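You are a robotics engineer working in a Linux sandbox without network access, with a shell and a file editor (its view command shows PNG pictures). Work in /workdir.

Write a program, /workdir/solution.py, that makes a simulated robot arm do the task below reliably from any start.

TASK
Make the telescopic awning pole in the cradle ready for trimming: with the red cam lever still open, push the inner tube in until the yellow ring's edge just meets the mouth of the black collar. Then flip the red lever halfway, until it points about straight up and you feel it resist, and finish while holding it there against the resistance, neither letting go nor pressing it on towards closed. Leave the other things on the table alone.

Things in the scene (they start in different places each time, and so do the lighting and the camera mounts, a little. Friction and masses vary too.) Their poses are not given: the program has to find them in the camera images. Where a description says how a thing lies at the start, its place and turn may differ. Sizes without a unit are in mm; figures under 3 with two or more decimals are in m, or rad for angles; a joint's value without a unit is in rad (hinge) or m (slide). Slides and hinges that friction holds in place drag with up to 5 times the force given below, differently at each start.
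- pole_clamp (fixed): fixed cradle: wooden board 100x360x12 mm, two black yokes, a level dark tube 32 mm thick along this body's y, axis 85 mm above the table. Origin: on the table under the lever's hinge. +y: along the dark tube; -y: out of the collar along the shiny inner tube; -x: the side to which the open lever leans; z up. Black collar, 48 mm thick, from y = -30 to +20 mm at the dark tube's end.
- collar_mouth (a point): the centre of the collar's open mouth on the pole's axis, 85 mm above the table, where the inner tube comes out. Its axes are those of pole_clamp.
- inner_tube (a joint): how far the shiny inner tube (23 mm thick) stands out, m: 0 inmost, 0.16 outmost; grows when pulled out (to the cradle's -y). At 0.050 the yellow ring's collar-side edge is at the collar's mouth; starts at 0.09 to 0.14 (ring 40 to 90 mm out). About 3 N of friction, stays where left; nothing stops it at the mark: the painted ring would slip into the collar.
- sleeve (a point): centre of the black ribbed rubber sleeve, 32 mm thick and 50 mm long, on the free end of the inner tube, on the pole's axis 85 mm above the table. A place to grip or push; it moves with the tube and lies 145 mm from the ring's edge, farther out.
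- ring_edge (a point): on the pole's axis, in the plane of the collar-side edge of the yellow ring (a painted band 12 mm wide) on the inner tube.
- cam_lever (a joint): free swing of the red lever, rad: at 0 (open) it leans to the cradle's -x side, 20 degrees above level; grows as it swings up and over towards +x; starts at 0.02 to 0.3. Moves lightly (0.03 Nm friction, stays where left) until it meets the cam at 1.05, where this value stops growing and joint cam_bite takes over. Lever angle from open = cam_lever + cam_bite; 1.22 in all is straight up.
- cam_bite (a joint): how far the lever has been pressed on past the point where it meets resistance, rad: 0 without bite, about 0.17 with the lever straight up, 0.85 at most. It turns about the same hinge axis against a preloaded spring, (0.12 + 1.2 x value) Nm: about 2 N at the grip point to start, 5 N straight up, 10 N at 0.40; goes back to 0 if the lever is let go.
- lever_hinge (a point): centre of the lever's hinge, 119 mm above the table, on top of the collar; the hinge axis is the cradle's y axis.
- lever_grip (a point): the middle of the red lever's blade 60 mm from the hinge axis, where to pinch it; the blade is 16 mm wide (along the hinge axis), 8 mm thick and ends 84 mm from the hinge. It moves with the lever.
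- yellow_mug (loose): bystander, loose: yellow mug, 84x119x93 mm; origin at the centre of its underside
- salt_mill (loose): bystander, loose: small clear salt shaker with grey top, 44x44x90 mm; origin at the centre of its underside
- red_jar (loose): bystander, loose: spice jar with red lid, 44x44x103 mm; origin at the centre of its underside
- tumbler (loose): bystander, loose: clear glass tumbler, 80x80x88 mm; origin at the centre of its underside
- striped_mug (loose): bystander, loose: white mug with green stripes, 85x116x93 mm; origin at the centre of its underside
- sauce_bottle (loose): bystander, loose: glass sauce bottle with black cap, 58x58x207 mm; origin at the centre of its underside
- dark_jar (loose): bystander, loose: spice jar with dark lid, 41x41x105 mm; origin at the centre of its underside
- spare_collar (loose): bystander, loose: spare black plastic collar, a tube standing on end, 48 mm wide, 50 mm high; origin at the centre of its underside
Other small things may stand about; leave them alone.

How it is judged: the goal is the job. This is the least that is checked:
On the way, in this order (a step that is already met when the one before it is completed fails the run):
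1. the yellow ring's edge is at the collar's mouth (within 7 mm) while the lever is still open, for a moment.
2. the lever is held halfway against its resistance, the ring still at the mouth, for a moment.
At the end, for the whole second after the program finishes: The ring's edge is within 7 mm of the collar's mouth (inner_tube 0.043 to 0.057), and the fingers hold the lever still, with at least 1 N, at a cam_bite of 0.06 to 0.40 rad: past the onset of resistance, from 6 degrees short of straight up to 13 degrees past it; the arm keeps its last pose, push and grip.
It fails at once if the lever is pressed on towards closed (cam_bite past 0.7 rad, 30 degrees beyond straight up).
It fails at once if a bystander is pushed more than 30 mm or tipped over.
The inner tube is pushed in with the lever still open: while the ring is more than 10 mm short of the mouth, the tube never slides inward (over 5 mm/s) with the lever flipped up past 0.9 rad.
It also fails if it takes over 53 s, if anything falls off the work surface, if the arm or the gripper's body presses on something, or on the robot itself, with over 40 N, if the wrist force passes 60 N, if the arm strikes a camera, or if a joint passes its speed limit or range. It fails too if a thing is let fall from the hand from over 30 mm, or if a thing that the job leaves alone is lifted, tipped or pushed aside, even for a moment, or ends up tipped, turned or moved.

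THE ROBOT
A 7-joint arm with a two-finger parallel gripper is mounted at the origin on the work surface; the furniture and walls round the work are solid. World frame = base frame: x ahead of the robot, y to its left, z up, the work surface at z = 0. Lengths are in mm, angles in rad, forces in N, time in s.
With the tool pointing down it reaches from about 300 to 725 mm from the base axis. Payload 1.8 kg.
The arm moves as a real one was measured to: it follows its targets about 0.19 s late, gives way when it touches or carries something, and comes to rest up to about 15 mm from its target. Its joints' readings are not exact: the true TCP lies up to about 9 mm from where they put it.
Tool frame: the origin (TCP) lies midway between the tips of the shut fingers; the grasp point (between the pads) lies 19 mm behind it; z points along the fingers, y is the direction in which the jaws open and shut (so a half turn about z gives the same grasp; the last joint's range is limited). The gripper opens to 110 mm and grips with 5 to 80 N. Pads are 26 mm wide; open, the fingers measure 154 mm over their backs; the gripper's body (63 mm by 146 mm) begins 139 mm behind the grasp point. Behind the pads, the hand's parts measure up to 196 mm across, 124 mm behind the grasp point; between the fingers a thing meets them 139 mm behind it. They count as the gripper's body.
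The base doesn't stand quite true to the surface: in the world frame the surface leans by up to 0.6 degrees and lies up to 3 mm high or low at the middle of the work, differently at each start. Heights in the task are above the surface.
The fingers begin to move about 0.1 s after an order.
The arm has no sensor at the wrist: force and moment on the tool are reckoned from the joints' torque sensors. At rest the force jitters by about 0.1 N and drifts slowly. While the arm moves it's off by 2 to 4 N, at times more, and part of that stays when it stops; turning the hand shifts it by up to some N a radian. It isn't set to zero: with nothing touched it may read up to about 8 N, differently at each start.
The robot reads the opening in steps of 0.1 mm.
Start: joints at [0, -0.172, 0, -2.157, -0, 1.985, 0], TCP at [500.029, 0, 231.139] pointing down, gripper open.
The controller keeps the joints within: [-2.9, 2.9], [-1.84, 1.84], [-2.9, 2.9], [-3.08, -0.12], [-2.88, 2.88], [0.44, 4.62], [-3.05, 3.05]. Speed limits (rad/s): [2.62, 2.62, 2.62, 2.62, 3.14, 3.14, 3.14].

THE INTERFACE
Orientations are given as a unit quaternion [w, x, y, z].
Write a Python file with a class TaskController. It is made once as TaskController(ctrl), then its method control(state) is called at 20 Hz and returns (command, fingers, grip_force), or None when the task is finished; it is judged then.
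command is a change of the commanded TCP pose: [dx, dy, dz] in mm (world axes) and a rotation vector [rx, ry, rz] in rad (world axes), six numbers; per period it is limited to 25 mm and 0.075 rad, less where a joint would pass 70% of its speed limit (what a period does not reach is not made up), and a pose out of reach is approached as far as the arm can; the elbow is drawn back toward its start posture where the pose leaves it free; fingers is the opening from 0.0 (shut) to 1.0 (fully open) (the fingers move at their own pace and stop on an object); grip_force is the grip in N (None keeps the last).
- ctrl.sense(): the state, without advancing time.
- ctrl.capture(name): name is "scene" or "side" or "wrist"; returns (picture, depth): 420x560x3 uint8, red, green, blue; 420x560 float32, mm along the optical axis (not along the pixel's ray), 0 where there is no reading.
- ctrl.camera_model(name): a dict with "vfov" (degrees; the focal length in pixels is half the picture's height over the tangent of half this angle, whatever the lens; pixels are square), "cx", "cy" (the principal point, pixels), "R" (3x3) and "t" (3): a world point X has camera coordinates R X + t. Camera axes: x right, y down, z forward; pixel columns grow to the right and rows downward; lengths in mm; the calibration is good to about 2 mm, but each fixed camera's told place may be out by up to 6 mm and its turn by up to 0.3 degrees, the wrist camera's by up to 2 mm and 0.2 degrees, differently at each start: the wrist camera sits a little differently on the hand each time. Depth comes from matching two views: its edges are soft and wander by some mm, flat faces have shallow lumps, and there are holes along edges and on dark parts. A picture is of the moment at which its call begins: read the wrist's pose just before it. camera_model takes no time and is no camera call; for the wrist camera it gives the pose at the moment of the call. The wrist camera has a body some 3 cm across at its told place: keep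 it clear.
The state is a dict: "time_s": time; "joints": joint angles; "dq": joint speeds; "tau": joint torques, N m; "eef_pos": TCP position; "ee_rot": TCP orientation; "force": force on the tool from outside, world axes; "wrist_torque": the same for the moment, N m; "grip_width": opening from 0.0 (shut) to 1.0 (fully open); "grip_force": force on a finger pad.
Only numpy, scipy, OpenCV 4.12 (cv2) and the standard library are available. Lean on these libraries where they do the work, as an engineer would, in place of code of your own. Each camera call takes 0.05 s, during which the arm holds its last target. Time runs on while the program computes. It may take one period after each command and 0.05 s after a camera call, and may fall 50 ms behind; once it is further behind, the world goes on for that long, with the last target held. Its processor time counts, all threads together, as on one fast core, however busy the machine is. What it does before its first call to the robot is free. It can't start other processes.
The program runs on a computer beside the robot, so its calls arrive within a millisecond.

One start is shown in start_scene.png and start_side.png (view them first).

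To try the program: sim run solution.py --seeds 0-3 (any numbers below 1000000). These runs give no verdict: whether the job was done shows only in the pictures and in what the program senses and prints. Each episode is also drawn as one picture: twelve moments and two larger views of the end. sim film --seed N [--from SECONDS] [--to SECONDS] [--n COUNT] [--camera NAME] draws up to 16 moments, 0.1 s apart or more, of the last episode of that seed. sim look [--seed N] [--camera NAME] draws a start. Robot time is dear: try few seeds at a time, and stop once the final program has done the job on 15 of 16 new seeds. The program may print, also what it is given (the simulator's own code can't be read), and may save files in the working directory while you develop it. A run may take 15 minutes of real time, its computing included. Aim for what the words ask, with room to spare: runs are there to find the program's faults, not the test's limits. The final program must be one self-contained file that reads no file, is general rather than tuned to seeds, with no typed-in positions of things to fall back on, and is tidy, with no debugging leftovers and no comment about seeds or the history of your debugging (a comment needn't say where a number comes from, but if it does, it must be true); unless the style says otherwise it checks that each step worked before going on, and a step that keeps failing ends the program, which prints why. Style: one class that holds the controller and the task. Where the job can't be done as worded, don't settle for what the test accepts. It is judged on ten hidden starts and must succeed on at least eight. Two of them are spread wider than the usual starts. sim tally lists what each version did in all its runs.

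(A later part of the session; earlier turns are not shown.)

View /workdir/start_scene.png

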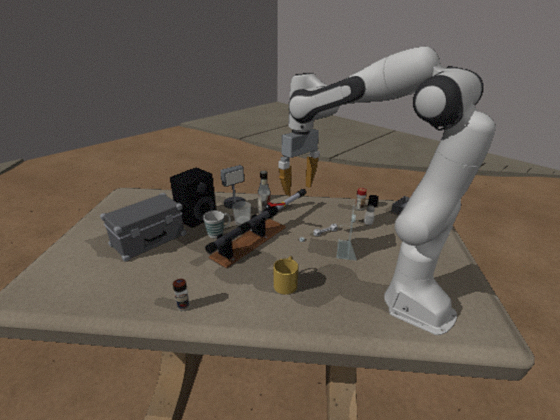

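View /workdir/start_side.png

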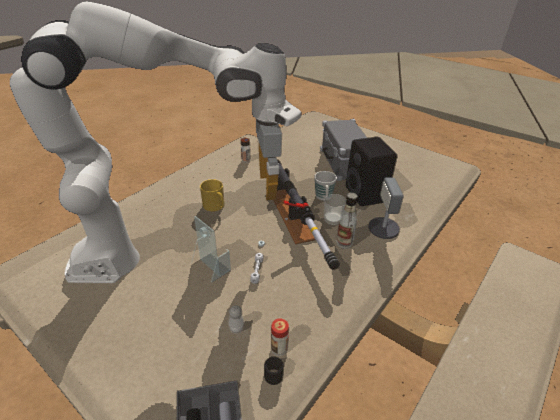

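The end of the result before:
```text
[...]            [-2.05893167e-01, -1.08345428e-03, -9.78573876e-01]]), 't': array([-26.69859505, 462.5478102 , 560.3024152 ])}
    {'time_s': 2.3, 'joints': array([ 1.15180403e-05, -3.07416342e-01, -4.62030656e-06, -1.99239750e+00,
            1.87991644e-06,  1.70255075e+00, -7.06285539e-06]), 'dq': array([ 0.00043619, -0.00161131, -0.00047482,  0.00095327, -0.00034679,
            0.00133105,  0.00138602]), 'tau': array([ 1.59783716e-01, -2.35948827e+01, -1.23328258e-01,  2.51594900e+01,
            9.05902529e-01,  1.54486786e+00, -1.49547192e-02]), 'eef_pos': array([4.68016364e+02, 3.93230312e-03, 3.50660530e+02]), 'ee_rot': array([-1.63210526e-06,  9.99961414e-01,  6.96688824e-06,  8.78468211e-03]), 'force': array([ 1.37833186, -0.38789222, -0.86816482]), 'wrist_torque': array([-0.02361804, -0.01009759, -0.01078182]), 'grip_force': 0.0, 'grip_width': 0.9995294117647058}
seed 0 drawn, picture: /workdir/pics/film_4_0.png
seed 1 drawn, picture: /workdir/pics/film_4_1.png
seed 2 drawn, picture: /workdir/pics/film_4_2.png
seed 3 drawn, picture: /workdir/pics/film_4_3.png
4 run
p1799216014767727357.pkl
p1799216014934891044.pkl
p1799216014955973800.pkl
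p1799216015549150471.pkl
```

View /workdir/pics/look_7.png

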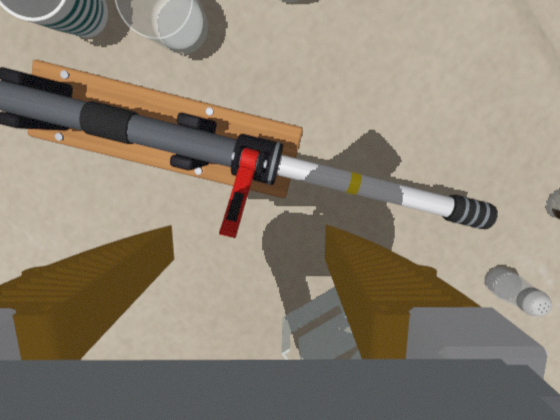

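```bash
cd /workdir; cat > v.py <<'E'
import pickle,glob,cv2,numpy as np
rows=[]
for f in sorted(glob.glob('data/p*.pkl')):
    d,log=pickle.load(open(f,'rb'))
    r=[]
    for k in ['0wrist','1wrist']:
        im,dp,m,st=d[k]; r.append(im[...,::-1])
    r.append(cv2.applyColorMap(np.clip((dp-330)/200*255,0,255).astype('uint8'),cv2.COLORMAP_TURBO))
    rows.append(np.hstack(r))
    for k in ['0wrist','0side','0scene']:
        m=d[k][2]; print(k,-m['R'].T@m['t'],m['vfov'])
cv2.imwrite('m.png',np.vstack(rows))
for s in log[::2]: print(round(s['time_s'],2),s['eef_pos'].round(1),s['force'].round(1))
E
python3 v.py
```

View /workdir/m.png

```text
0wrist [568.01522517 -25.92429069 453.08795057] 67.08106621073765
0side [ 292.48043726 -961.66234294  945.21645298] 56.24006444770552
0scene [-298.26967114  881.41363754  804.21160477] 62.82097744394959
0wrist [568.01833277 -25.92495417 453.08291055] 67.08106621073765
0side [ 323.26969493 -963.08025169  948.23501416] 56.24006444770552
0scene [-301.2290868   866.44436854  811.82941692] 62.82097744394959
0wrist [568.01585873 -25.92383715 453.08606656] 67.08106621073765
0side [ 302.44590415 -961.63302933  935.02792677] 56.24006444770552
0scene [-294.99850466  867.88500524  807.00597576] 62.82097744394959
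0wrist [568.01690082 -25.92389162 453.08082855] 67.08106621073765
0side [ 327.83847321 -950.8940157   963.29467723] 56.24006444770552
0scene [-272.29831427  891.18918422  808.41013049] 62.82097744394959
0.0 [500.6   0.  231.7] [-0.1 -3.5 -1.1]
0.25 [500.6   0.  231.7] [-0.2 -3.5 -1.3]
0.35 [501.6   0.  232.9] [ 0.8 -2.6 -2. ]
0.45 [501.7  -0.  238.3] [ 0.5 -1.9 -2.1]
0.55 [499.5  -0.  248.4] [ 0.6 -3.7 -2.7]
0.65 [496.1  -0.  261.7] [ 1.4 -1.8 -1.9]
0.75 [492.1  -0.  275.7] [-0.5 -2.1 -3. ]
0.85 [487.7  -0.  289.3] [ 0.9 -3.1 -0.7]
0.95 [483.2   0.  301.9] [-0.3 -0.9 -1.6]
1.05 [478.9  -0.  314. ] [ 0.8 -3.9 -1.5]
1.15 [474.7   0.  325.7] [ 1.1 -2.3 -2.5]
1.25 [470.7   0.  337.4] [ 0.6 -2.5 -0.9]
1.35 [468.8  -0.  346.6] [ 0.1 -3.5 -0.1]
1.45 [468.3   0.  350.5] [ 0.  -3.  -0.6]
1.55 [468.2  -0.  350.7] [ 0.5 -3.  -1.1]
1.65 [468.1   0.  350.7] [ 0.5 -2.9 -0.8]
1.75 [468.   -0.  350.7] [ 0.6 -3.  -1. ]
1.85 [468.    0.  350.7] [ 0.4 -3.  -1.1]
1.95 [468.    0.  350.7] [ 0.4 -3.1 -1. ]
2.05 [468.   -0.  350.7] [ 0.5 -2.9 -0.8]
2.15 [468.    0.  350.7] [ 0.3 -3.1 -1. ]
```

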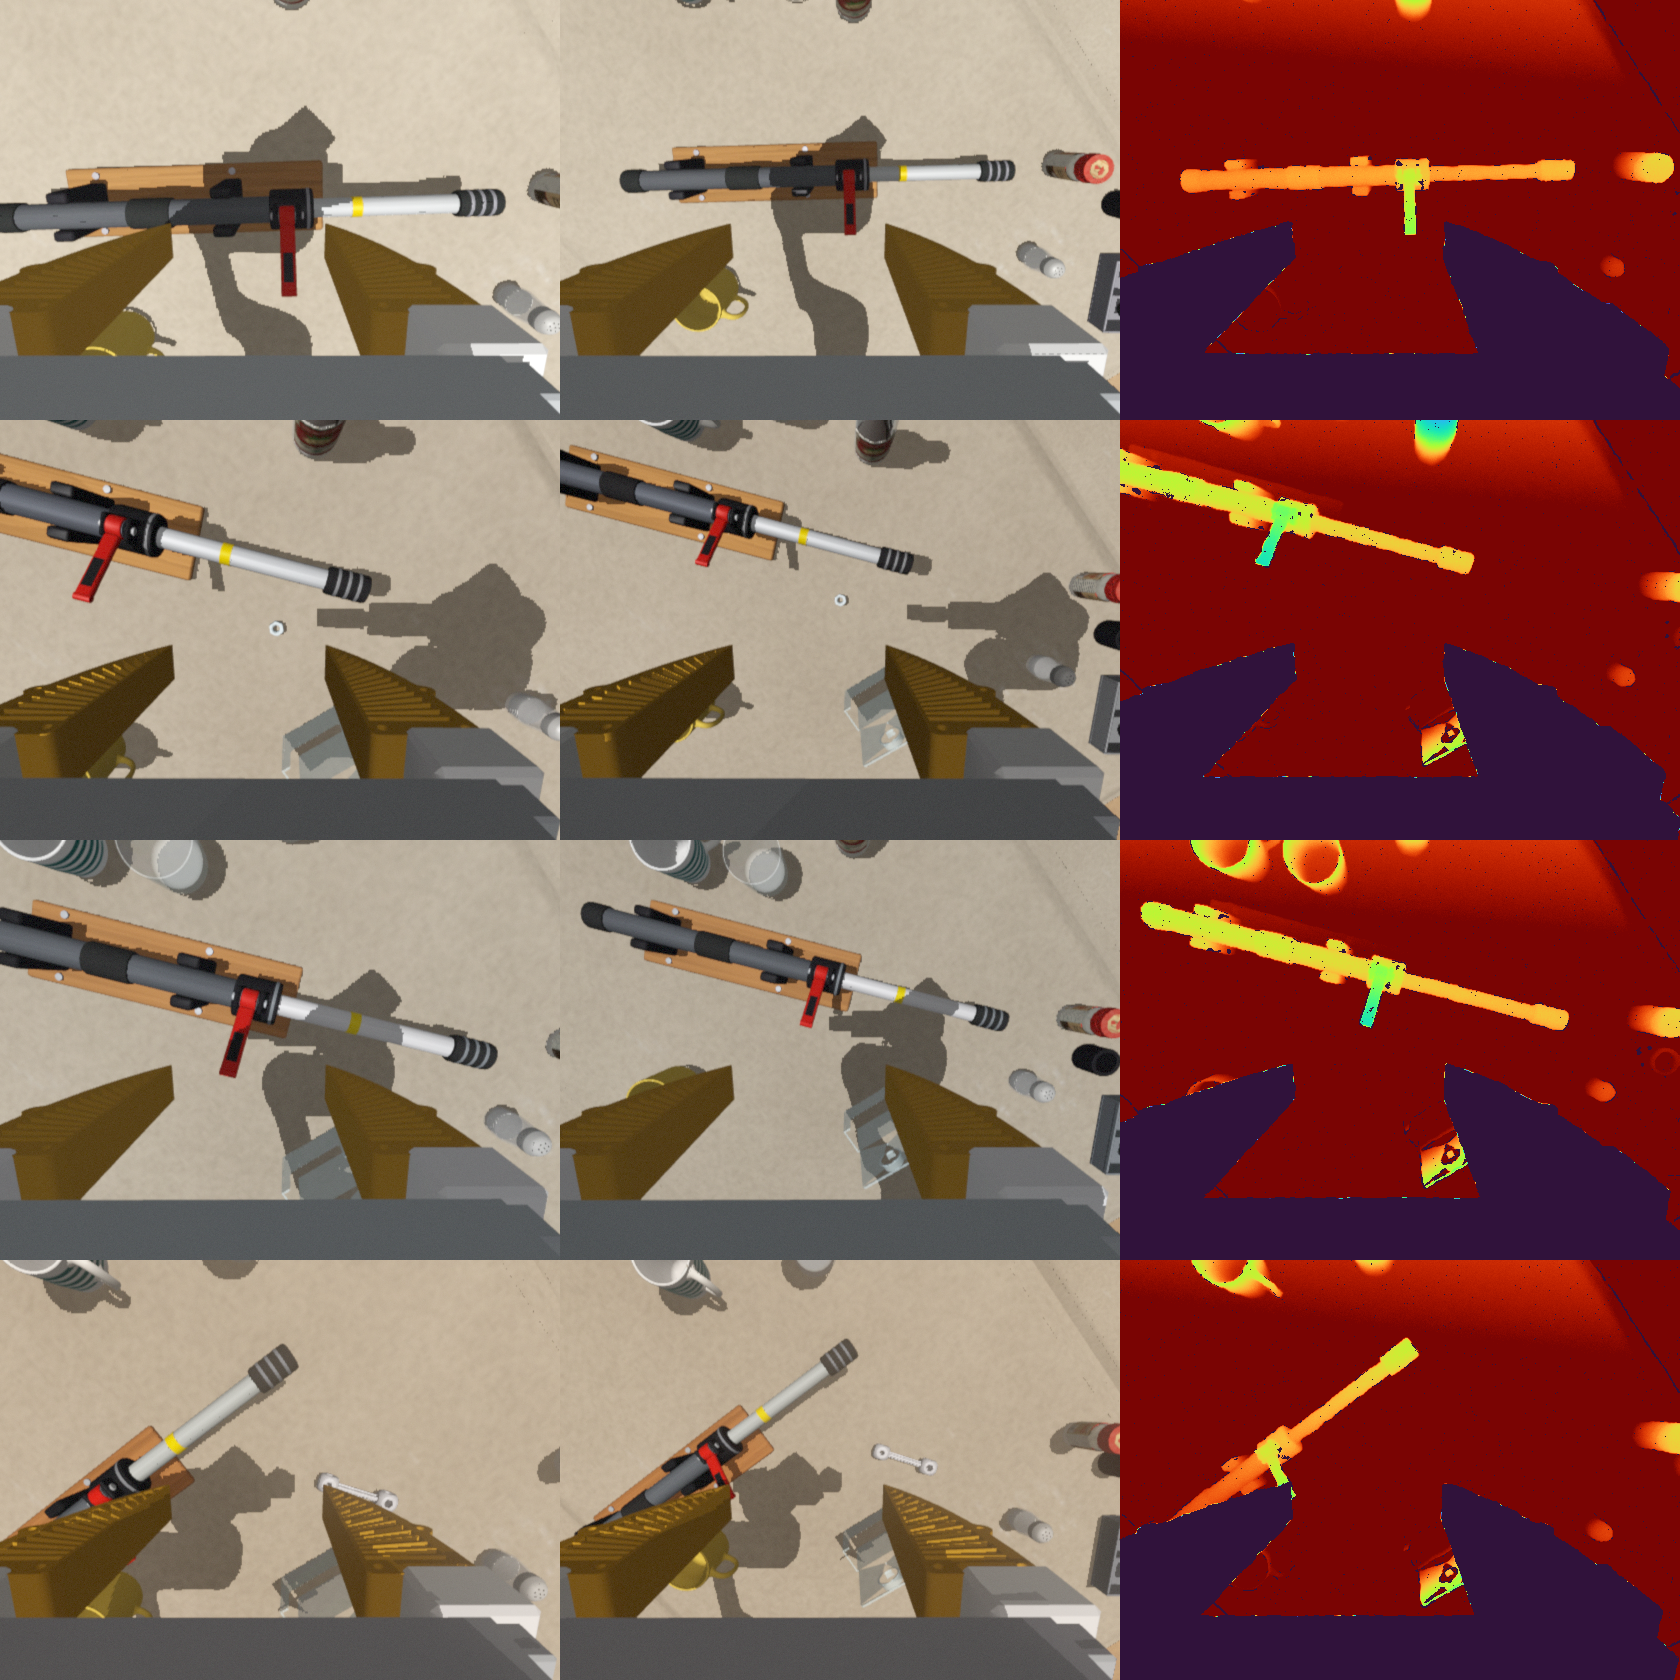

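```bash
cd /workdir; cat > v2.py <<'E'
import pickle,glob,cv2,numpy as np
def cloud(dp,m):
    f=210/np.tan(np.radians(m['vfov'])/2); v,u=np.mgrid[:420,:560]
    P=np.stack([(u-m['cx'])/f*dp,(v-m['cy'])/f*dp,dp],-1)
    return (P-m['t'])@m['R']
rows=[]
for f in sorted(glob.glob('data/p*.pkl')):
    d,log=pickle.load(open(f,'rb'))
    r=[]
    for k in ['1wrist','1side','1scene']:
        im,dp,m,st=d[k]; P=cloud(dp,m); ok=(dp>0)&(P[...,2]>50)&(P[...,2]<260)
        p=P[ok];c=im[ok]; o=np.argsort(p[:,2]); p=p[o];c=c[o]
        I=np.full((400,550,3),(120,160,120),'uint8')
        for q,cc in zip(p,c): cv2.circle(I,(int(275-q[1]/1.7),int(400-(q[0]-200)/1.7)),1,[int(x) for x in cc[::-1]],-1)
        r.append(I)
        t=P[(dp>0)&(abs(P[...,2])<20)&(P[...,0]>300)&(P[...,0]<750)&(abs(P[...,1])<300)]
        print(k,np.percentile(t[:,2],[10,50,90]).round(1))
    rows.append(np.hstack(r))
cv2.imwrite('m.png',np.vstack(rows))
d,log=pickle.load(open(sorted(glob.glob('data/p*.pkl'))[2],'rb'))
cv2.imwrite('m2.png',cv2.resize(d['0wrist'][0][110:250,200:400,::-1],None,fx=6,fy=6,interpolation=cv2.INTER_CUBIC))
E
python3 v2.py; python3 -c "import matplotlib"
```

View /workdir/m.png

View /workdir/m2.png

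```text
1wrist [-2.5  4.1 10.3]
1side [-11.3  -7.3  -2.7]
1scene [-4.6 -0.7  9.8]
1wrist [-0.2  5.7 11.1]
1side [-2.8  0.9  5.9]
1scene [-13.6  -9.3   2.5]
1wrist [ 3.1  8.5 13.9]
1side [-1.2  2.4  7.9]
1scene [-4.   1.1 12.7]
1wrist [ 0.3  6.4 11.9]
1side [-7.8 -4.4  0.6]
1scene [-10.3  -6.2   3.4]
Traceback (most recent call last):
  File "<string>", line 1, in <module>
    import matplotlib
ModuleNotFoundError: No module named 'matplotlib'
```

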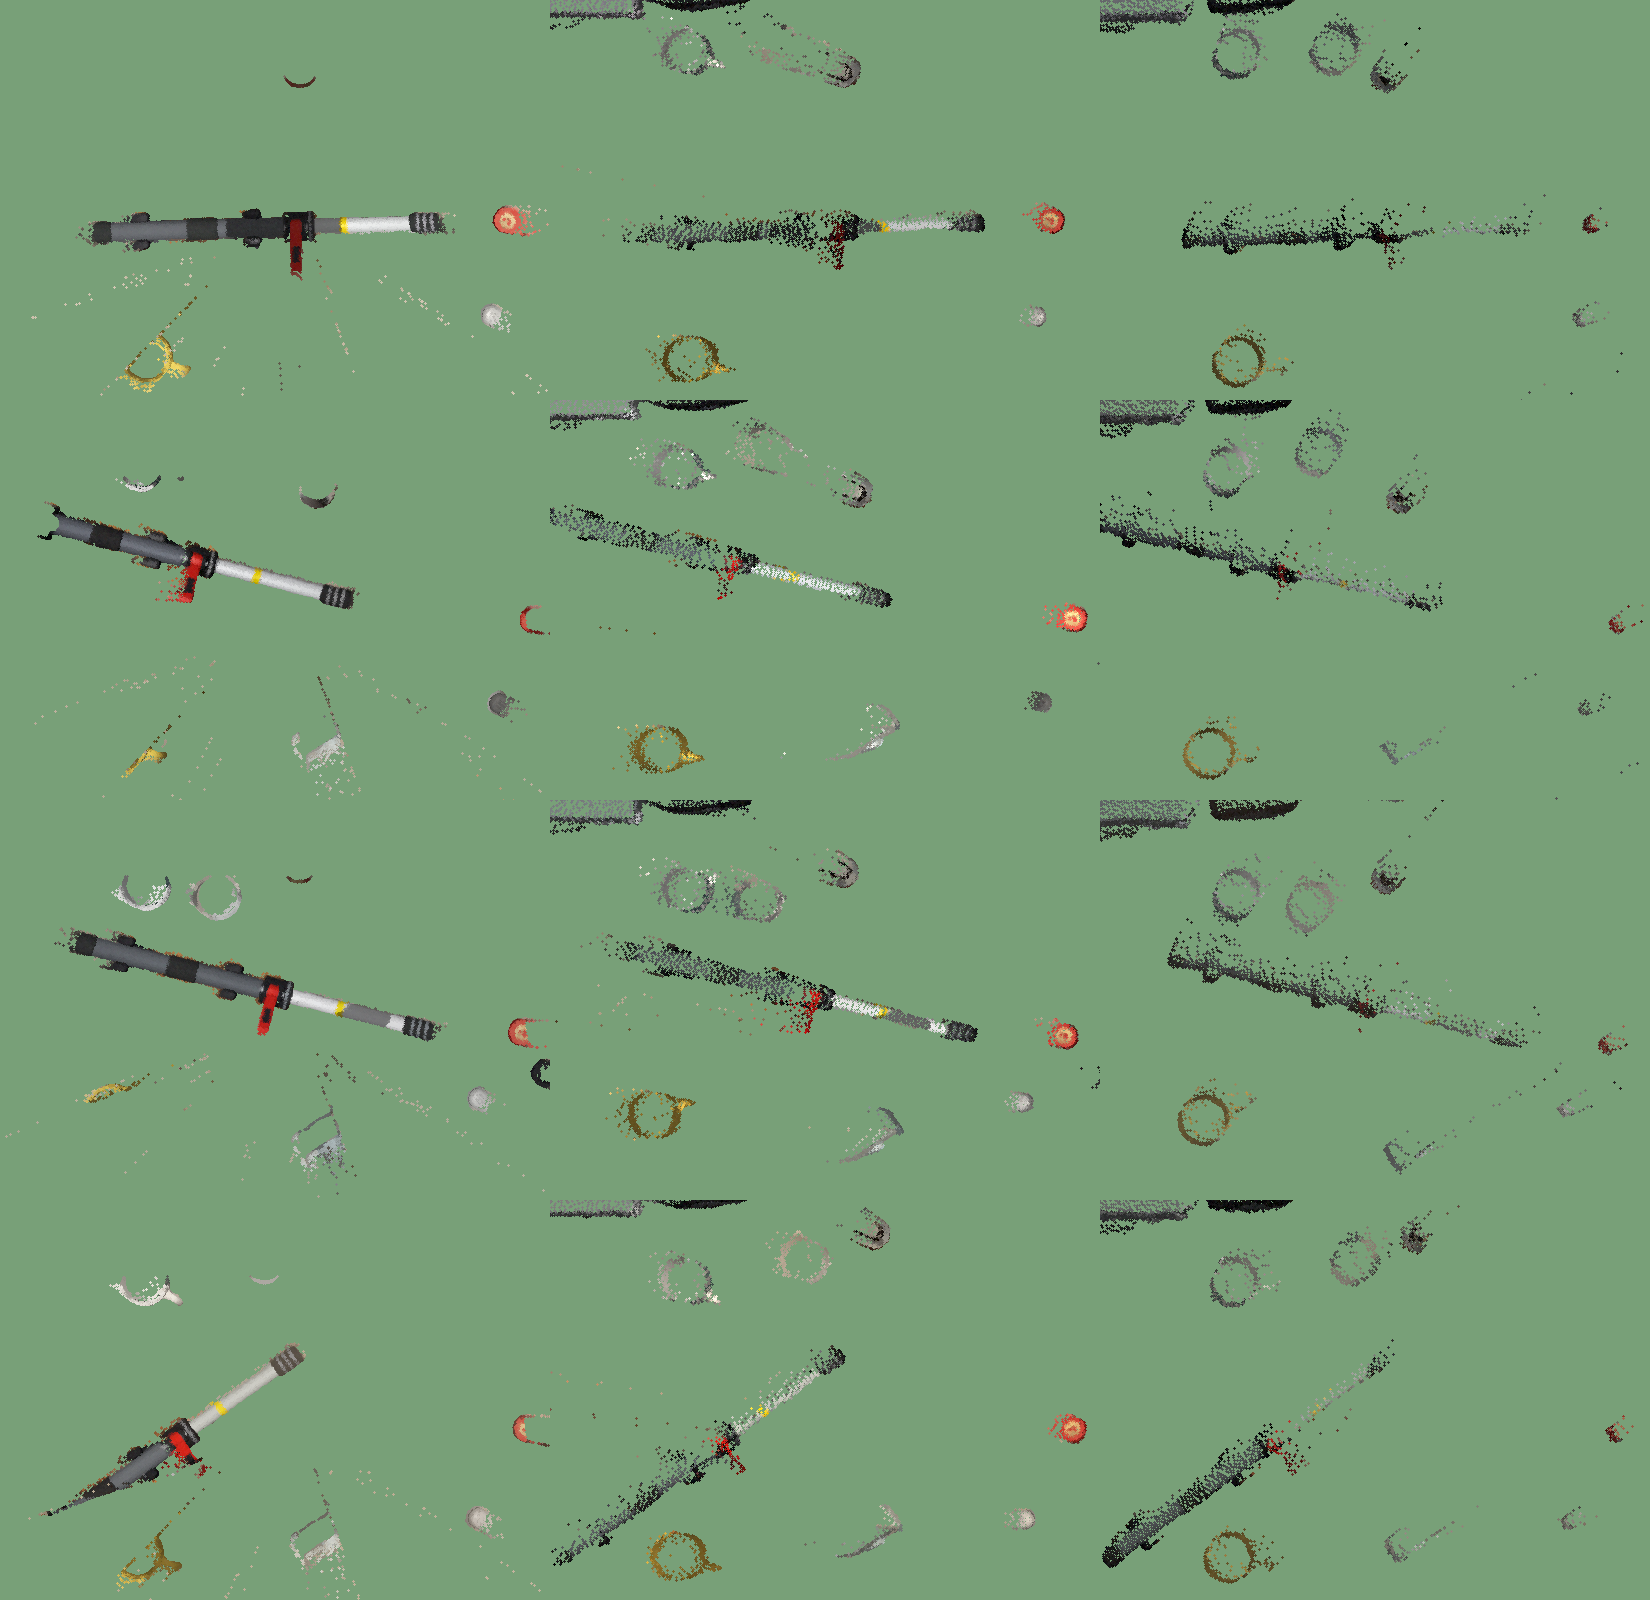

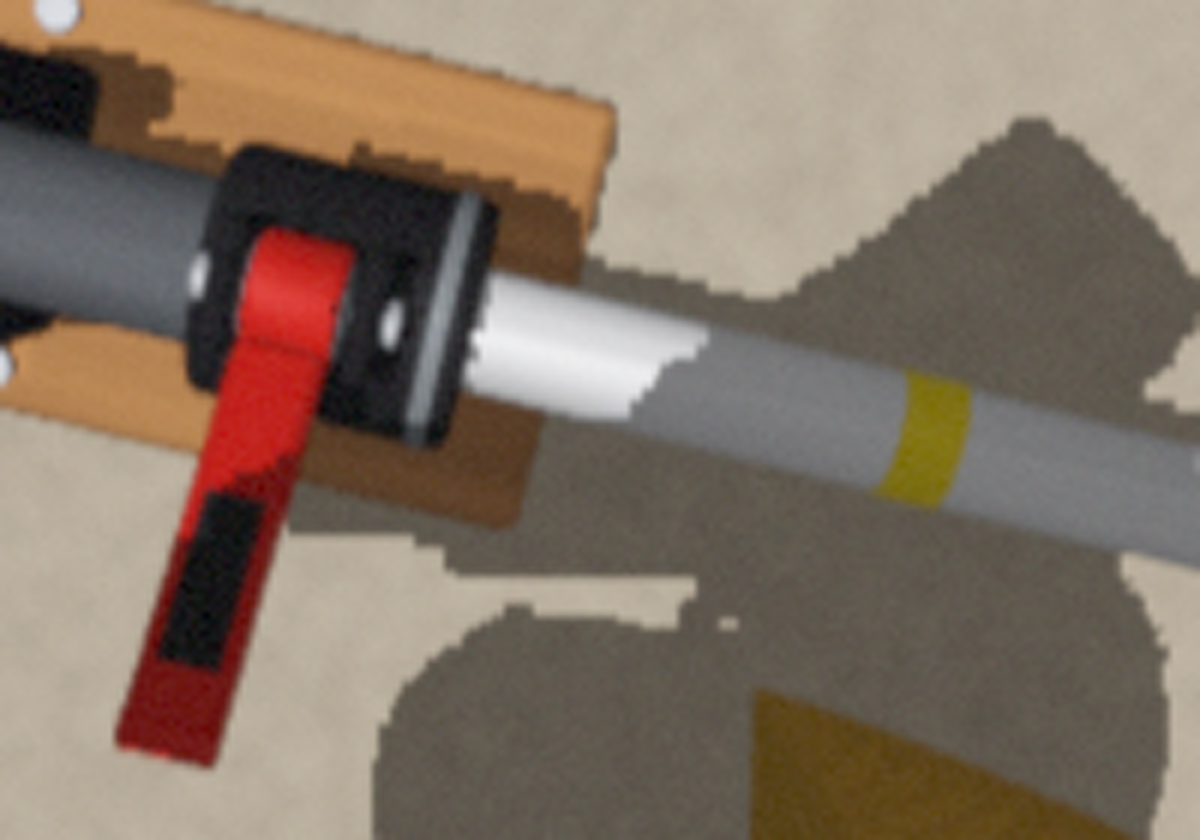

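```bash
cd /workdir; cat > v3.py <<'E'
import pickle,glob,cv2,numpy as np
def cloud(dp,m):
    f=210/np.tan(np.radians(m['vfov'])/2); v,u=np.mgrid[:420,:560]
    P=np.stack([(u-m['cx'])/f*dp,(v-m['cy'])/f*dp,dp],-1)
    return (P-m['t'])@m['R']
rows=[]
for f in sorted(glob.glob('data/p*.pkl')):
    d,log=pickle.load(open(f,'rb'))
    r=[]
    for k in ['0wrist','1wrist','1side']:
        im,dp,m,st=d[k]; P=cloud(dp,m)
        t=P[(dp>0)&(abs(P[...,2])<25)&(np.hypot(P[...,0]-500,P[...,1])<350)]
        w=np.ones(len(t),bool);A=np.c_[t[:,0]-550,t[:,1],np.ones(len(t))]
        for th in (10,6,4,3):
            c=np.linalg.lstsq(A[w],t[w,2],rcond=None)[0]; w=abs(A@c-t[:,2])<th
        print(k,np.degrees(c[:2]).round(2),c[2].round(1),(A@c-t[:,2])[w].std().round(2))
        h=P[...,2]-(c[0]*(P[...,0]-550)+c[1]*P[...,1]+c[2])
        r.append(cv2.applyColorMap(np.clip(np.where(h>50,(h-100)*4+128,h*15+128),0,255).astype('uint8'),cv2.COLORMAP_TURBO))
    rows.append(np.hstack(r))
cv2.imwrite('m.png',np.vstack(rows))
E
python3 v3.py
```

View /workdir/m.png

```text
0wrist [ 1.19 -1.04] 2.5 0.88
1wrist [ 1.18 -1.15] 2.6 1.02
1side [ 0.62 -0.12] -7.3 1.55
0wrist [ 0.79 -0.98] 4.2 0.88
1wrist [ 0.77 -1.09] 4.7 1.01
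1side [0.33 0.67] 1.9 1.53
0wrist [ 0.63 -0.81] 7.1 0.87
1wrist [ 0.62 -0.92] 7.2 1.01
1side [-0.27  0.54] 2.9 1.53
0wrist [ 0.15 -1.27] 5.1 0.87
1wrist [ 0.14 -1.38] 5.5 1.01
1side [-0.56 -0.01] -4.7 1.55
```

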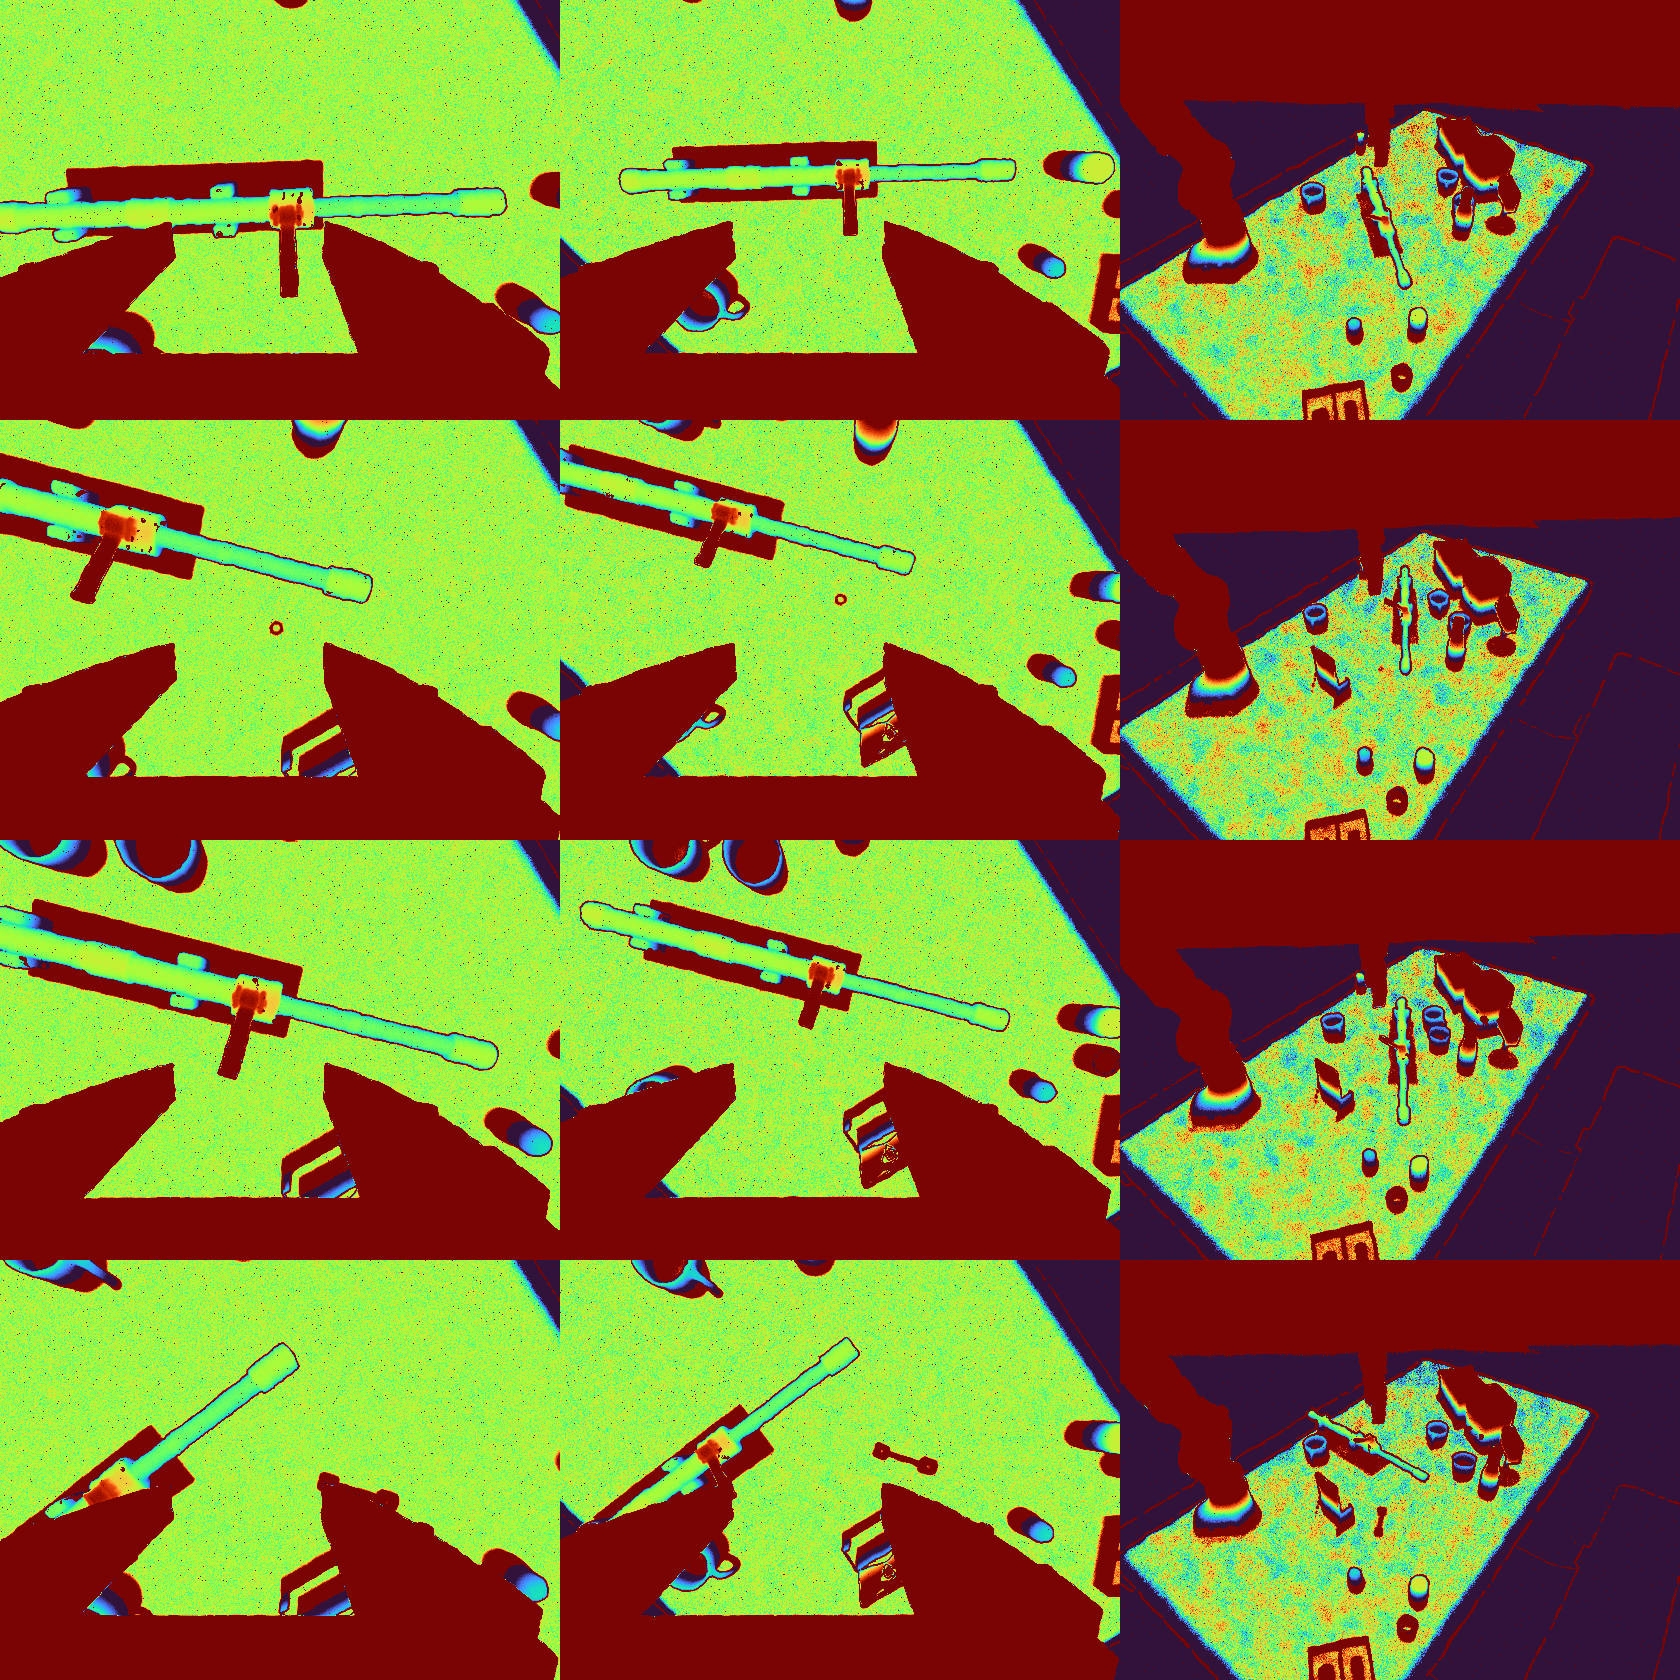

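```bash
cd /workdir; cat > solution.py <<'E'
"""Push the awning pole's inner tube in to its mark, then hold the cam lever upright.

Lengths are in mm, angles in rad. The cradle frame has its origin on the table under
the lever's hinge, +y along the dark tube, -x on the open lever's side and z up.
"""
from collections import deque, namedtuple

import cv2
import numpy as np
from scipy import ndimage
from scipy.optimize import least_squares
from scipy.spatial.transform import Rotation

PERIOD = 0.05
LAG_PERIODS = 4
TRIM_GAIN = 0.14
MAX_TRIM = 45.0
MAX_FORCE = 35.0
FULL_OPENING = 110.0
PAD_TO_TIP = 19.0

AXIS_HEIGHT = 85.0
INNER_RADIUS = 11.5
OUTER_RADIUS = 16.0
MOUTH_Y = -30.0
RING_WIDTH = 12.0
HINGE = np.array([0.0, 0.0, 119.0])
GRIP_RADIUS = 60.0
BLADE_WIDTH = 16.0
BLADE_THICKNESS = 8.0
OPEN_ELEVATION = np.radians(20.0)
CAM_ONSET = 1.05
HOLD_ANGLE = 1.25

TRAVEL_HEIGHT = 235.0
GRIP_BEHIND_RING = 92.0
GAP_TOLERANCE = 1.5
GAP_LIMIT = 4.0

# Hand pointing down in the cradle frame: jaws across the pole with the camera towards
# the collar, or jaws along the hinge axis with the camera on the lever's closed side.
HAND_ON_TUBE = Rotation.from_matrix([[0, 1, 0], [1, 0, 0], [0, 0, -1]])
HAND_ON_LEVER = Rotation.from_matrix([[1, 0, 0], [0, -1, 0], [0, 0, -1]])

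View = namedtuple("View", "rgb points solid model focal")
Frame = namedtuple("Frame", "origin rot")


class TaskController:
    class Failure(Exception):
        """A step did not work."""

    def __init__(self, ctrl):
        self.ctrl = ctrl
        self.state = ctrl.sense()
        self.ref_pos, self.ref_rot = self.tcp_pose()
        self.cmd_pos, self.cmd_rot = self.tcp_pose()
        self.recent_refs = deque([self.tcp_pose()] * LAG_PERIODS, LAG_PERIODS)
        self.trim_pos, self.trim_rot = np.zeros(3), np.zeros(3)
        self.opening, self.grip = FULL_OPENING, 20.0
        self.cradle = None
        self.task = self.run()

    def control(self, state):
        self.state = state
        try:
            return next(self.task), self.opening / FULL_OPENING, self.grip
        except StopIteration:
            return None
        except self.Failure as failure:
            print(f"Stopped: {failure}")
            return None

    # ---- The task ----

    def run(self):
        yield from self.find_cradle()
        yield from self.set_tube()
        yield from self.raise_lever()

    def find_cradle(self):
        start, rot = self.tcp_pose()
        for shift in ([-50, 0, 130], [-130, 0, 170], [60, 0, 130]):
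            yield from self.move(start + shift, rot, tolerance=10.0)
            for camera in ("wrist", "side"):
                try:
                    self.cradle = self.locate_cradle(self.look(camera))
                    return
                except self.Failure as failure:
                    print(f"{camera} camera: {failure}")
        raise self.Failure("the pole was not found")

    def set_tube(self):
        self.opening = 70.0
        yield from self.move_local([0, -125, TRAVEL_HEIGHT], HAND_ON_TUBE, tolerance=6.0)
        view = self.look()
        self.cradle = self.locate_cradle(view)
        gap = self.measure_gap(view)
        print("gap", gap)
        grip_y = MOUTH_Y - gap - GRIP_BEHIND_RING
        self.opening = 56.0
        yield from self.move_local([0, grip_y, 140], HAND_ON_TUBE, tolerance=4.0)
        yield from self.move_local([0, grip_y, AXIS_HEIGHT - 14], HAND_ON_TUBE, speed=80.0)
        yield from self.close_on(2 * INNER_RADIUS, 50.0)
        axis = self.cradle.rot.apply([0, 1, 0])
        for _ in range(6):
            gap = self.measure_gap(self.look())
            print("gap", gap, self.state["time_s"])
            if abs(gap) < GAP_TOLERANCE:
                break
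            stroke = gap - 6.0 if gap > 15.0 else gap
            stroke += (self.state["eef_pos"] - self.ref_pos) @ axis
            yield from self.move(self.ref_pos + stroke * axis, self.ref_rot, speed=40.0,
                                 tolerance=0.8, free=[axis])
        yield from self.release(56.0)
        here = self.to_local(self.ref_pos)
        yield from self.move_local([0, here[1], TRAVEL_HEIGHT - 20], HAND_ON_TUBE, tolerance=8.0)
        print("gap", self.measure_gap(self.look()))

    def raise_lever(self):
        self.opening = 80.0
        yield from self.move_local([-60, 0, TRAVEL_HEIGHT - 25], HAND_ON_LEVER, tolerance=4.0)
        view = self.look()
        self.cradle = self.locate_cradle(view)
        angle = self.measure_lever(view)
        print("lever", angle, "gap", self.measure_gap(view))
        self.opening = 46.0
        yield from self.move_local(self.lever_tcp(angle), HAND_ON_LEVER, speed=70.0)
        self.look()
        yield from self.close_on(BLADE_WIDTH, 12.0)
        for goal in (0.9, HOLD_ANGLE):
            self.look()
            yield from self.swing(angle, goal)
            yield from self.wait(0.4)
            angle = goal
            print(goal, self.cradle.rot.inv().apply(self.state["force"]), self.state["time_s"])
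        self.grip = 25.0
        yield from self.wait(1.0)
        self.look()

    def lever_tcp(self, angle):
        """Where the TCP is, in the cradle frame, when it pinches the lever at this angle."""
        elevation = OPEN_ELEVATION + angle
        blade = np.array([-np.cos(elevation), 0.0, np.sin(elevation)])
        return HINGE + GRIP_RADIUS * blade - [0, 0, PAD_TO_TIP]

    def swing(self, start, goal):
        free = self.cradle.rot.apply([[1, 0, 0], [0, 0, 1]])
        for share in self.ramp(0.6 + abs(goal - start) / 0.5):
            self.ref_pos = self.to_world(self.lever_tcp(start + share * (goal - start)))
            yield self.servo(free)
        yield from self.settle(1.0, free)

    # ---- Arm and gripper ----

    def tcp_pose(self):
        return (np.array(self.state["eef_pos"]),
                Rotation.from_quat(np.roll(self.state["ee_rot"], -1)))

    def to_world(self, point):
        return self.cradle.origin + self.cradle.rot.apply(point)

    def to_local(self, points, frame=None):
        frame = frame or self.cradle
        return (points - frame.origin) @ frame.rot.as_matrix()

    def servo(self, free=None):
        """One period's command towards the reference pose.

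        An integral trim removes the arm's standing error. While something is held, only
        the directions in `free` are trimmed, so that the arm yields in the others.
        """
        pos, rot = self.tcp_pose()
        due_pos, due_rot = self.recent_refs[0]
        self.recent_refs.append((self.ref_pos, self.ref_rot))
        error = due_pos - pos
        if free is None:
            self.trim_rot += TRIM_GAIN * (due_rot * rot.inv()).as_rotvec()
        else:
            error = sum(((error @ axis) * axis for axis in free), np.zeros(3))
        self.trim_pos = self.limited(self.trim_pos + TRIM_GAIN * error, MAX_TRIM)
        self.trim_rot = self.limited(self.trim_rot, 0.1)
        shift = self.limited(self.ref_pos + self.trim_pos - self.cmd_pos, 24.0)
        goal_rot = Rotation.from_rotvec(self.trim_rot) * self.ref_rot
        turn = self.limited((goal_rot * self.cmd_rot.inv()).as_rotvec(), 0.074)
        self.cmd_pos = self.cmd_pos + shift
        self.cmd_rot = Rotation.from_rotvec(turn) * self.cmd_rot
        return np.r_[shift, turn]

    @staticmethod
    def limited(vector, length):
        return vector * min(1.0, length / max(np.linalg.norm(vector), 1e-9))

    @staticmethod
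    def ramp(seconds):
        phase = np.linspace(0.0, np.pi, int(np.ceil(seconds / PERIOD)) + 1)[1:]
        return (1.0 - np.cos(phase)) / 2.0

    def move(self, pos, rot, speed=150.0, tolerance=1.2, free=None):
        start_pos, start_rot = self.ref_pos, self.ref_rot
        turn = (rot * start_rot.inv()).as_rotvec()
        seconds = 0.4 + max(np.linalg.norm(pos - start_pos) / speed, np.linalg.norm(turn) / 0.95)
        for share in self.ramp(seconds):
            self.ref_pos = start_pos + share * (pos - start_pos)
            self.ref_rot = Rotation.from_rotvec(share * turn) * start_rot
            yield self.servo(free)
        yield from self.settle(tolerance, free)

    def move_local(self, point, hand, **options):
        yield from self.move(self.to_world(point), self.cradle.rot * hand, **options)

    def settle(self, tolerance, free):
        for count in range(30):
            error = self.ref_pos - self.state["eef_pos"]
            if free is not None:
                error = np.dot(free, error)
            still = np.abs(self.state["dq"]).max() < 0.02
            if count >= LAG_PERIODS and still and np.linalg.norm(error) < tolerance:
                return
            yield self.servo(free)

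    def wait(self, seconds):
        for _ in range(round(seconds / PERIOD)):
            yield self.servo(free=[])

    def close_on(self, width, force):
        self.opening, self.grip = 0.0, force
        yield from self.wait(1.0)
        print("width", self.state["grip_width"] * FULL_OPENING, self.state["grip_force"])

    def release(self, opening):
        self.opening = opening
        yield from self.wait(0.6)

    # ---- Vision ----

    def look(self, camera="wrist"):
        model = self.ctrl.camera_model(camera)
        rgb, depth = self.ctrl.capture(camera)
        focal = depth.shape[0] / 2 / np.tan(np.radians(model["vfov"]) / 2)
        rows, cols = np.indices(depth.shape)
        rays = np.dstack([(cols - model["cx"]) / focal, (rows - model["cy"]) / focal,
                          np.ones(depth.shape)])
        points = (rays * depth[..., None] - model["t"]) @ np.asarray(model["R"])
        spread = cv2.morphologyEx(cv2.medianBlur(depth, 3), cv2.MORPH_GRADIENT, np.ones((3, 3)))
        solid = (depth > 0) & (spread < 0.03 * depth)
        return View(rgb, points, solid, model, focal)

    def fit_table(self, view):
        """A frame whose xy plane is the table as this picture shows it."""
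        points = view.points[::4, ::4][view.solid[::4, ::4]]
        points = points[(np.abs(points[:, 2]) < 30) & (np.hypot(*points[:, :2].T) < 950)]
        if len(points) < 300:
            raise self.Failure("too little of the table is in view")
        design = np.c_[points[:, :2], np.ones(len(points))]
        plane = np.array([0.0, 0.0, np.median(points[:, 2])])
        for band in (15.0, 8.0, 5.0, 3.0, 3.0):
            near = np.abs(design @ plane - points[:, 2]) < band
            plane = np.linalg.lstsq(design[near], points[near, 2], rcond=None)[0]
        return Frame(np.array([0.0, 0.0, plane[2]]), Rotation.from_rotvec([plane[1], -plane[0], 0]))

    @staticmethod
    def red_mask(view):
        red, green, blue = np.moveaxis(view.rgb.astype(float), 2, 0)
        return (red > 45) & (red > 2.3 * green) & (red > 2.3 * blue)

    @staticmethod
    def shifted(frame, x, y, yaw):
        return Frame(frame.origin + frame.rot.apply([x, y, 0]),
                     frame.rot * Rotation.from_rotvec([0, 0, yaw]))

    def locate_cradle(self, view):
        """The cradle frame, from the red lever and the long level bar that runs under it."""
        table = self.fit_table(view)
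        points = self.to_local(view.points, table)
        height = points[..., 2]
        bar = points[view.solid & (height > 78) & (height < 108)]
        red = self.red_mask(view) & view.solid & (height > 113) & (height < 215)
        labels, count = ndimage.label(cv2.dilate(red.astype(np.uint8), np.ones((7, 7))))
        blobs = [points[red & (labels == label)] for label in range(1, count + 1)]
        guesses = [(*self.bar_beside(bar, blob), blob) for blob in blobs if len(blob) >= 12]
        if not guesses:
            raise self.Failure("no red lever is in view")
        length, pose, blob = max(guesses, key=lambda guess: guess[0])
        if length < 170:
            raise self.Failure("no pole runs under the red thing in view")
        frame = self.shifted(table, *pose)
        bar, blob = (table.origin + table.rot.apply(part) for part in (bar, blob))
        for _ in range(2):
            frame = self.fit_axis(frame, bar)
            frame = self.shifted(frame, 0, np.median(self.to_local(blob, frame)[:, 1]), 0)
        return frame

    @staticmethod
    def bar_beside(bar, lever):
        """The longest line of `bar` points passing the lever: (length, (x, y, yaw))."""
        centre = np.median(lever[:, :2], axis=0)
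        cells = np.unique(np.round((bar[:, :2] - centre) / 4), axis=0) * 4
        cells = cells[np.hypot(*cells.T) < 230]
        best = (0, 0.0, 0.0, 0.0)
        for yaw in np.radians(np.arange(0, 180, 2)):
            across = cells @ [np.cos(yaw), np.sin(yaw)]
            along = cells @ [-np.sin(yaw), np.cos(yaw)]
            near = np.abs(across) < 80
            grid = np.zeros((41, 47), bool)
            grid[np.round(across[near] / 4).astype(int) + 20,
                 np.round(along[near] / 10).astype(int) + 23] = True
            cover = np.convolve(grid.sum(axis=1), np.ones(5), "same")
            row = cover.argmax()
            if cover[row] > best[0]:
                length = 10.0 * grid[max(row - 2, 0):row + 3].any(axis=0).sum()
                best = (cover[row], length, yaw, 4.0 * (row - 20))
        _, length, yaw, offset = best
        across = np.array([np.cos(yaw), np.sin(yaw)])
        leaning = np.mean((lever[:, :2] - centre) @ across) - offset
        return length, (*(centre + offset * across), yaw + (np.pi if leaning > 0 else 0.0))

    def fit_axis(self, frame, bar):
        """Refine the frame by fitting the two tubes as cylinders of known size."""
        x, y, z = self.to_local(bar, frame).T
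        inner = (y > -165) & (y < -42)
        keep = (np.abs(x) < 22) & (inner | ((y > 30) & (y < 220)))
        if keep.sum() < 60:
            raise self.Failure("too little of the tubes is in view")
        radius = np.where(inner, INNER_RADIUS, OUTER_RADIUS)[keep]
        x, y, z = x[keep], y[keep], z[keep] - AXIS_HEIGHT
        fit = least_squares(lambda p: np.hypot(x - p[0] + p[1] * y, z - p[2]) - radius,
                            np.zeros(3), loss="soft_l1", x_scale=[1, 0.01, 1])
        return self.shifted(frame, fit.x[0], 0, fit.x[1])

    def measure_gap(self, view):
        """How far the ring's edge is short of the collar's mouth; negative once inside."""
        rot, shift = np.asarray(view.model["R"]), np.asarray(view.model["t"])
        eye = self.to_local(-rot.T @ shift)
        facing = np.arctan2(eye[0], eye[2] - AXIS_HEIGHT)
        step = 0.25
        ys = np.arange(MOUTH_Y - 125, MOUTH_Y + 15, step)
        y, around = np.meshgrid(ys, facing + np.linspace(-0.4, 0.4, 7))
        skin = np.dstack([INNER_RADIUS * np.sin(around), y,
                          AXIS_HEIGHT + INNER_RADIUS * np.cos(around)])
        seen = self.to_world(skin.reshape(-1, 3)) @ rot.T + shift
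        pixels = view.focal * seen[:, :2] / seen[:, 2:] + [view.model["cx"], view.model["cy"]]
        strip = cv2.remap(view.rgb, pixels.reshape(*y.shape, 2).astype(np.float32), None,
                          cv2.INTER_LINEAR).mean(axis=0)
        level = strip[:, :2].mean(axis=1)
        yellow = (strip[:, 2] < 0.6 * level) & (strip[:, 1] > 0.75 * strip[:, 0]) & (level > 45)
        labels, count = ndimage.label(yellow)
        if count == 0:
            raise self.Failure("the yellow ring is not in view")
        band = np.flatnonzero(labels == np.bincount(labels)[1:].argmax() + 1)
        ring_edge = ys[band[0]] + RING_WIDTH
        dark = (level < 0.45 * np.median(level[band])) & (ys > ys[band[-1]])
        print("  ring", ys[band[0]], ys[band[-1]], "dark", ys[dark][:1], "eye", eye.round())
        return MOUTH_Y - ring_edge

    def measure_lever(self, view):
        """The lever's angle from open, from the depth of its upper face."""
        x, y, z = (self.to_local(view.points[view.solid]) - HINGE).T
        reach = np.hypot(x, z)
        blade = (np.abs(y) < 5) & (reach > 30) & (reach < 80) & (z > 0)
        if blade.sum() < 20:
            raise self.Failure("the lever's blade is not in view")
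        face = np.arctan2(z[blade], -x[blade]) - np.arcsin(BLADE_THICKNESS / 2 / reach[blade])
        return np.median(face) - OPEN_ELEVATION
E
cat > devtail.py <<'E'

import pickle as _pk, time as _tm
_Base = TaskController
class TaskController(_Base):
    def __init__(s, ctrl):
        s.log=[]; s.views=[]; super().__init__(ctrl)
    def look(s, camera="wrist"):
        v=super().look(camera); s.views.append((s.state['time_s'],camera,dict(v._asdict()),None if s.cradle is None else tuple(s.cradle),s.state)); return v
    def control(s, st):
        r=super().control(st)
        s.log.append((st,s.ref_pos,s.trim_pos.copy(),s.trim_rot.copy(),s.opening,None if s.cradle is None else tuple(s.cradle)))
        if r is None:
            n=f"data/r{_tm.time_ns()%10**13//10**5}.pkl"; print(n)
            for v in s.views: v[2]['points']=v[2]['points'].astype('float32')
            _pk.dump((s.log,s.views),open(n,'wb'))
        return r
E
cat > off.py <<'E'
import pickle,glob,numpy as np,time
from solution import *
class C:
    def sense(s): return s.d['0wrist'][3]
    def camera_model(s,n): return s.d[s.k+n][2]
    def capture(s,n): return s.d[s.k+n][:2]
for f in sorted(glob.glob('data/p*.pkl')):
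    c=C(); c.d,_=pickle.load(open(f,'rb')); T=TaskController(c); print(f)
    for k,n in [('0','wrist'),('1','wrist'),('0','side'),('1','side'),('1','scene')]:
        c.k=k
        try:
            t=time.time(); v=T.look(n); T.cradle=T.locate_cradle(v); t=time.time()-t
            print(k,n,T.cradle.origin.round(1),T.cradle.rot.as_euler('xyz',degrees=True).round(1),round(t,2),T.measure_lever(v),T.measure_gap(v))
        except T.Failure as e: print(k,n,e)
E
python3 off.py
```

```text
data/p1799216014767727357.pkl
  ring -86.25 -75.25 dark [-31.5] eye [ 81.  -4. 450.]
0 wrist [496.2 -33.    1.9] [-1.1 -1.2  2. ] 0.1 0.15326179328162343 44.25
  ring -85.75 -74.5 dark [-38.5] eye [ 47.  -1. 570.]
1 wrist [496.6 -37.8   2.2] [-1.2 -1.1  1.7] 0.03 0.15034116464551772 43.75
0 side the lever's blade is not in view
  ring -83.75 -71.0 dark [-70.5] eye [-228. -932.  953.]
1 side [494.6 -24.   -7.8] [-0.1 -0.6  2.2] 0.03 0.12590042439892174 41.75
1 scene no red lever is in view
data/p1799216014934891044.pkl
  ring -108.75 -97.5 dark [-28.] eye [  10. -171.  448.]
0 wrist [606.1 134.4   2.7] [ -0.8  -1.  -14.1] 0.06 0.2176549971275062 66.75
  ring -108.75 -97.75 dark [-28.25] eye [ -25. -177.  568.]
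1 wrist [607.8 128.7   3. ] [ -0.9  -1.  -14.5] 0.04 0.2220385205950713 66.75
0 side the lever's blade is not in view
1 side the lever's blade is not in view
1 scene the lever's blade is not in view
data/p1799216014955973800.pkl
  ring -121.75 -110.25 dark [-28.] eye [ 27. -32. 445.]
0 wrist [554.2   5.1   7.1] [ -0.6  -0.8 -13.9] 0.04 0.28265001850613664 79.75
  ring -122.25 -111.0 dark [-29.5] eye [ -8. -39. 566.]
1 wrist [555.1   1.    7.2] [ -0.7  -0.8 -14.2] 0.03 0.2809906276234118 80.25
0 side the lever's blade is not in view
1 side the lever's blade is not in view
1 scene no red lever is in view
data/p1799216015549150471.pkl
0 wrist the lever's blade is not in view
  ring -94.5 -83.0 dark [-26.5] eye [ -70. -199.  567.]
1 wrist [474.9 162.7   1.3] [-1.2  0.7 35.5] 0.04 0.13562980730673768 52.5
0 side the lever's blade is not in view
1 side the lever's blade is not in view
1 scene the lever's blade is not in view
```

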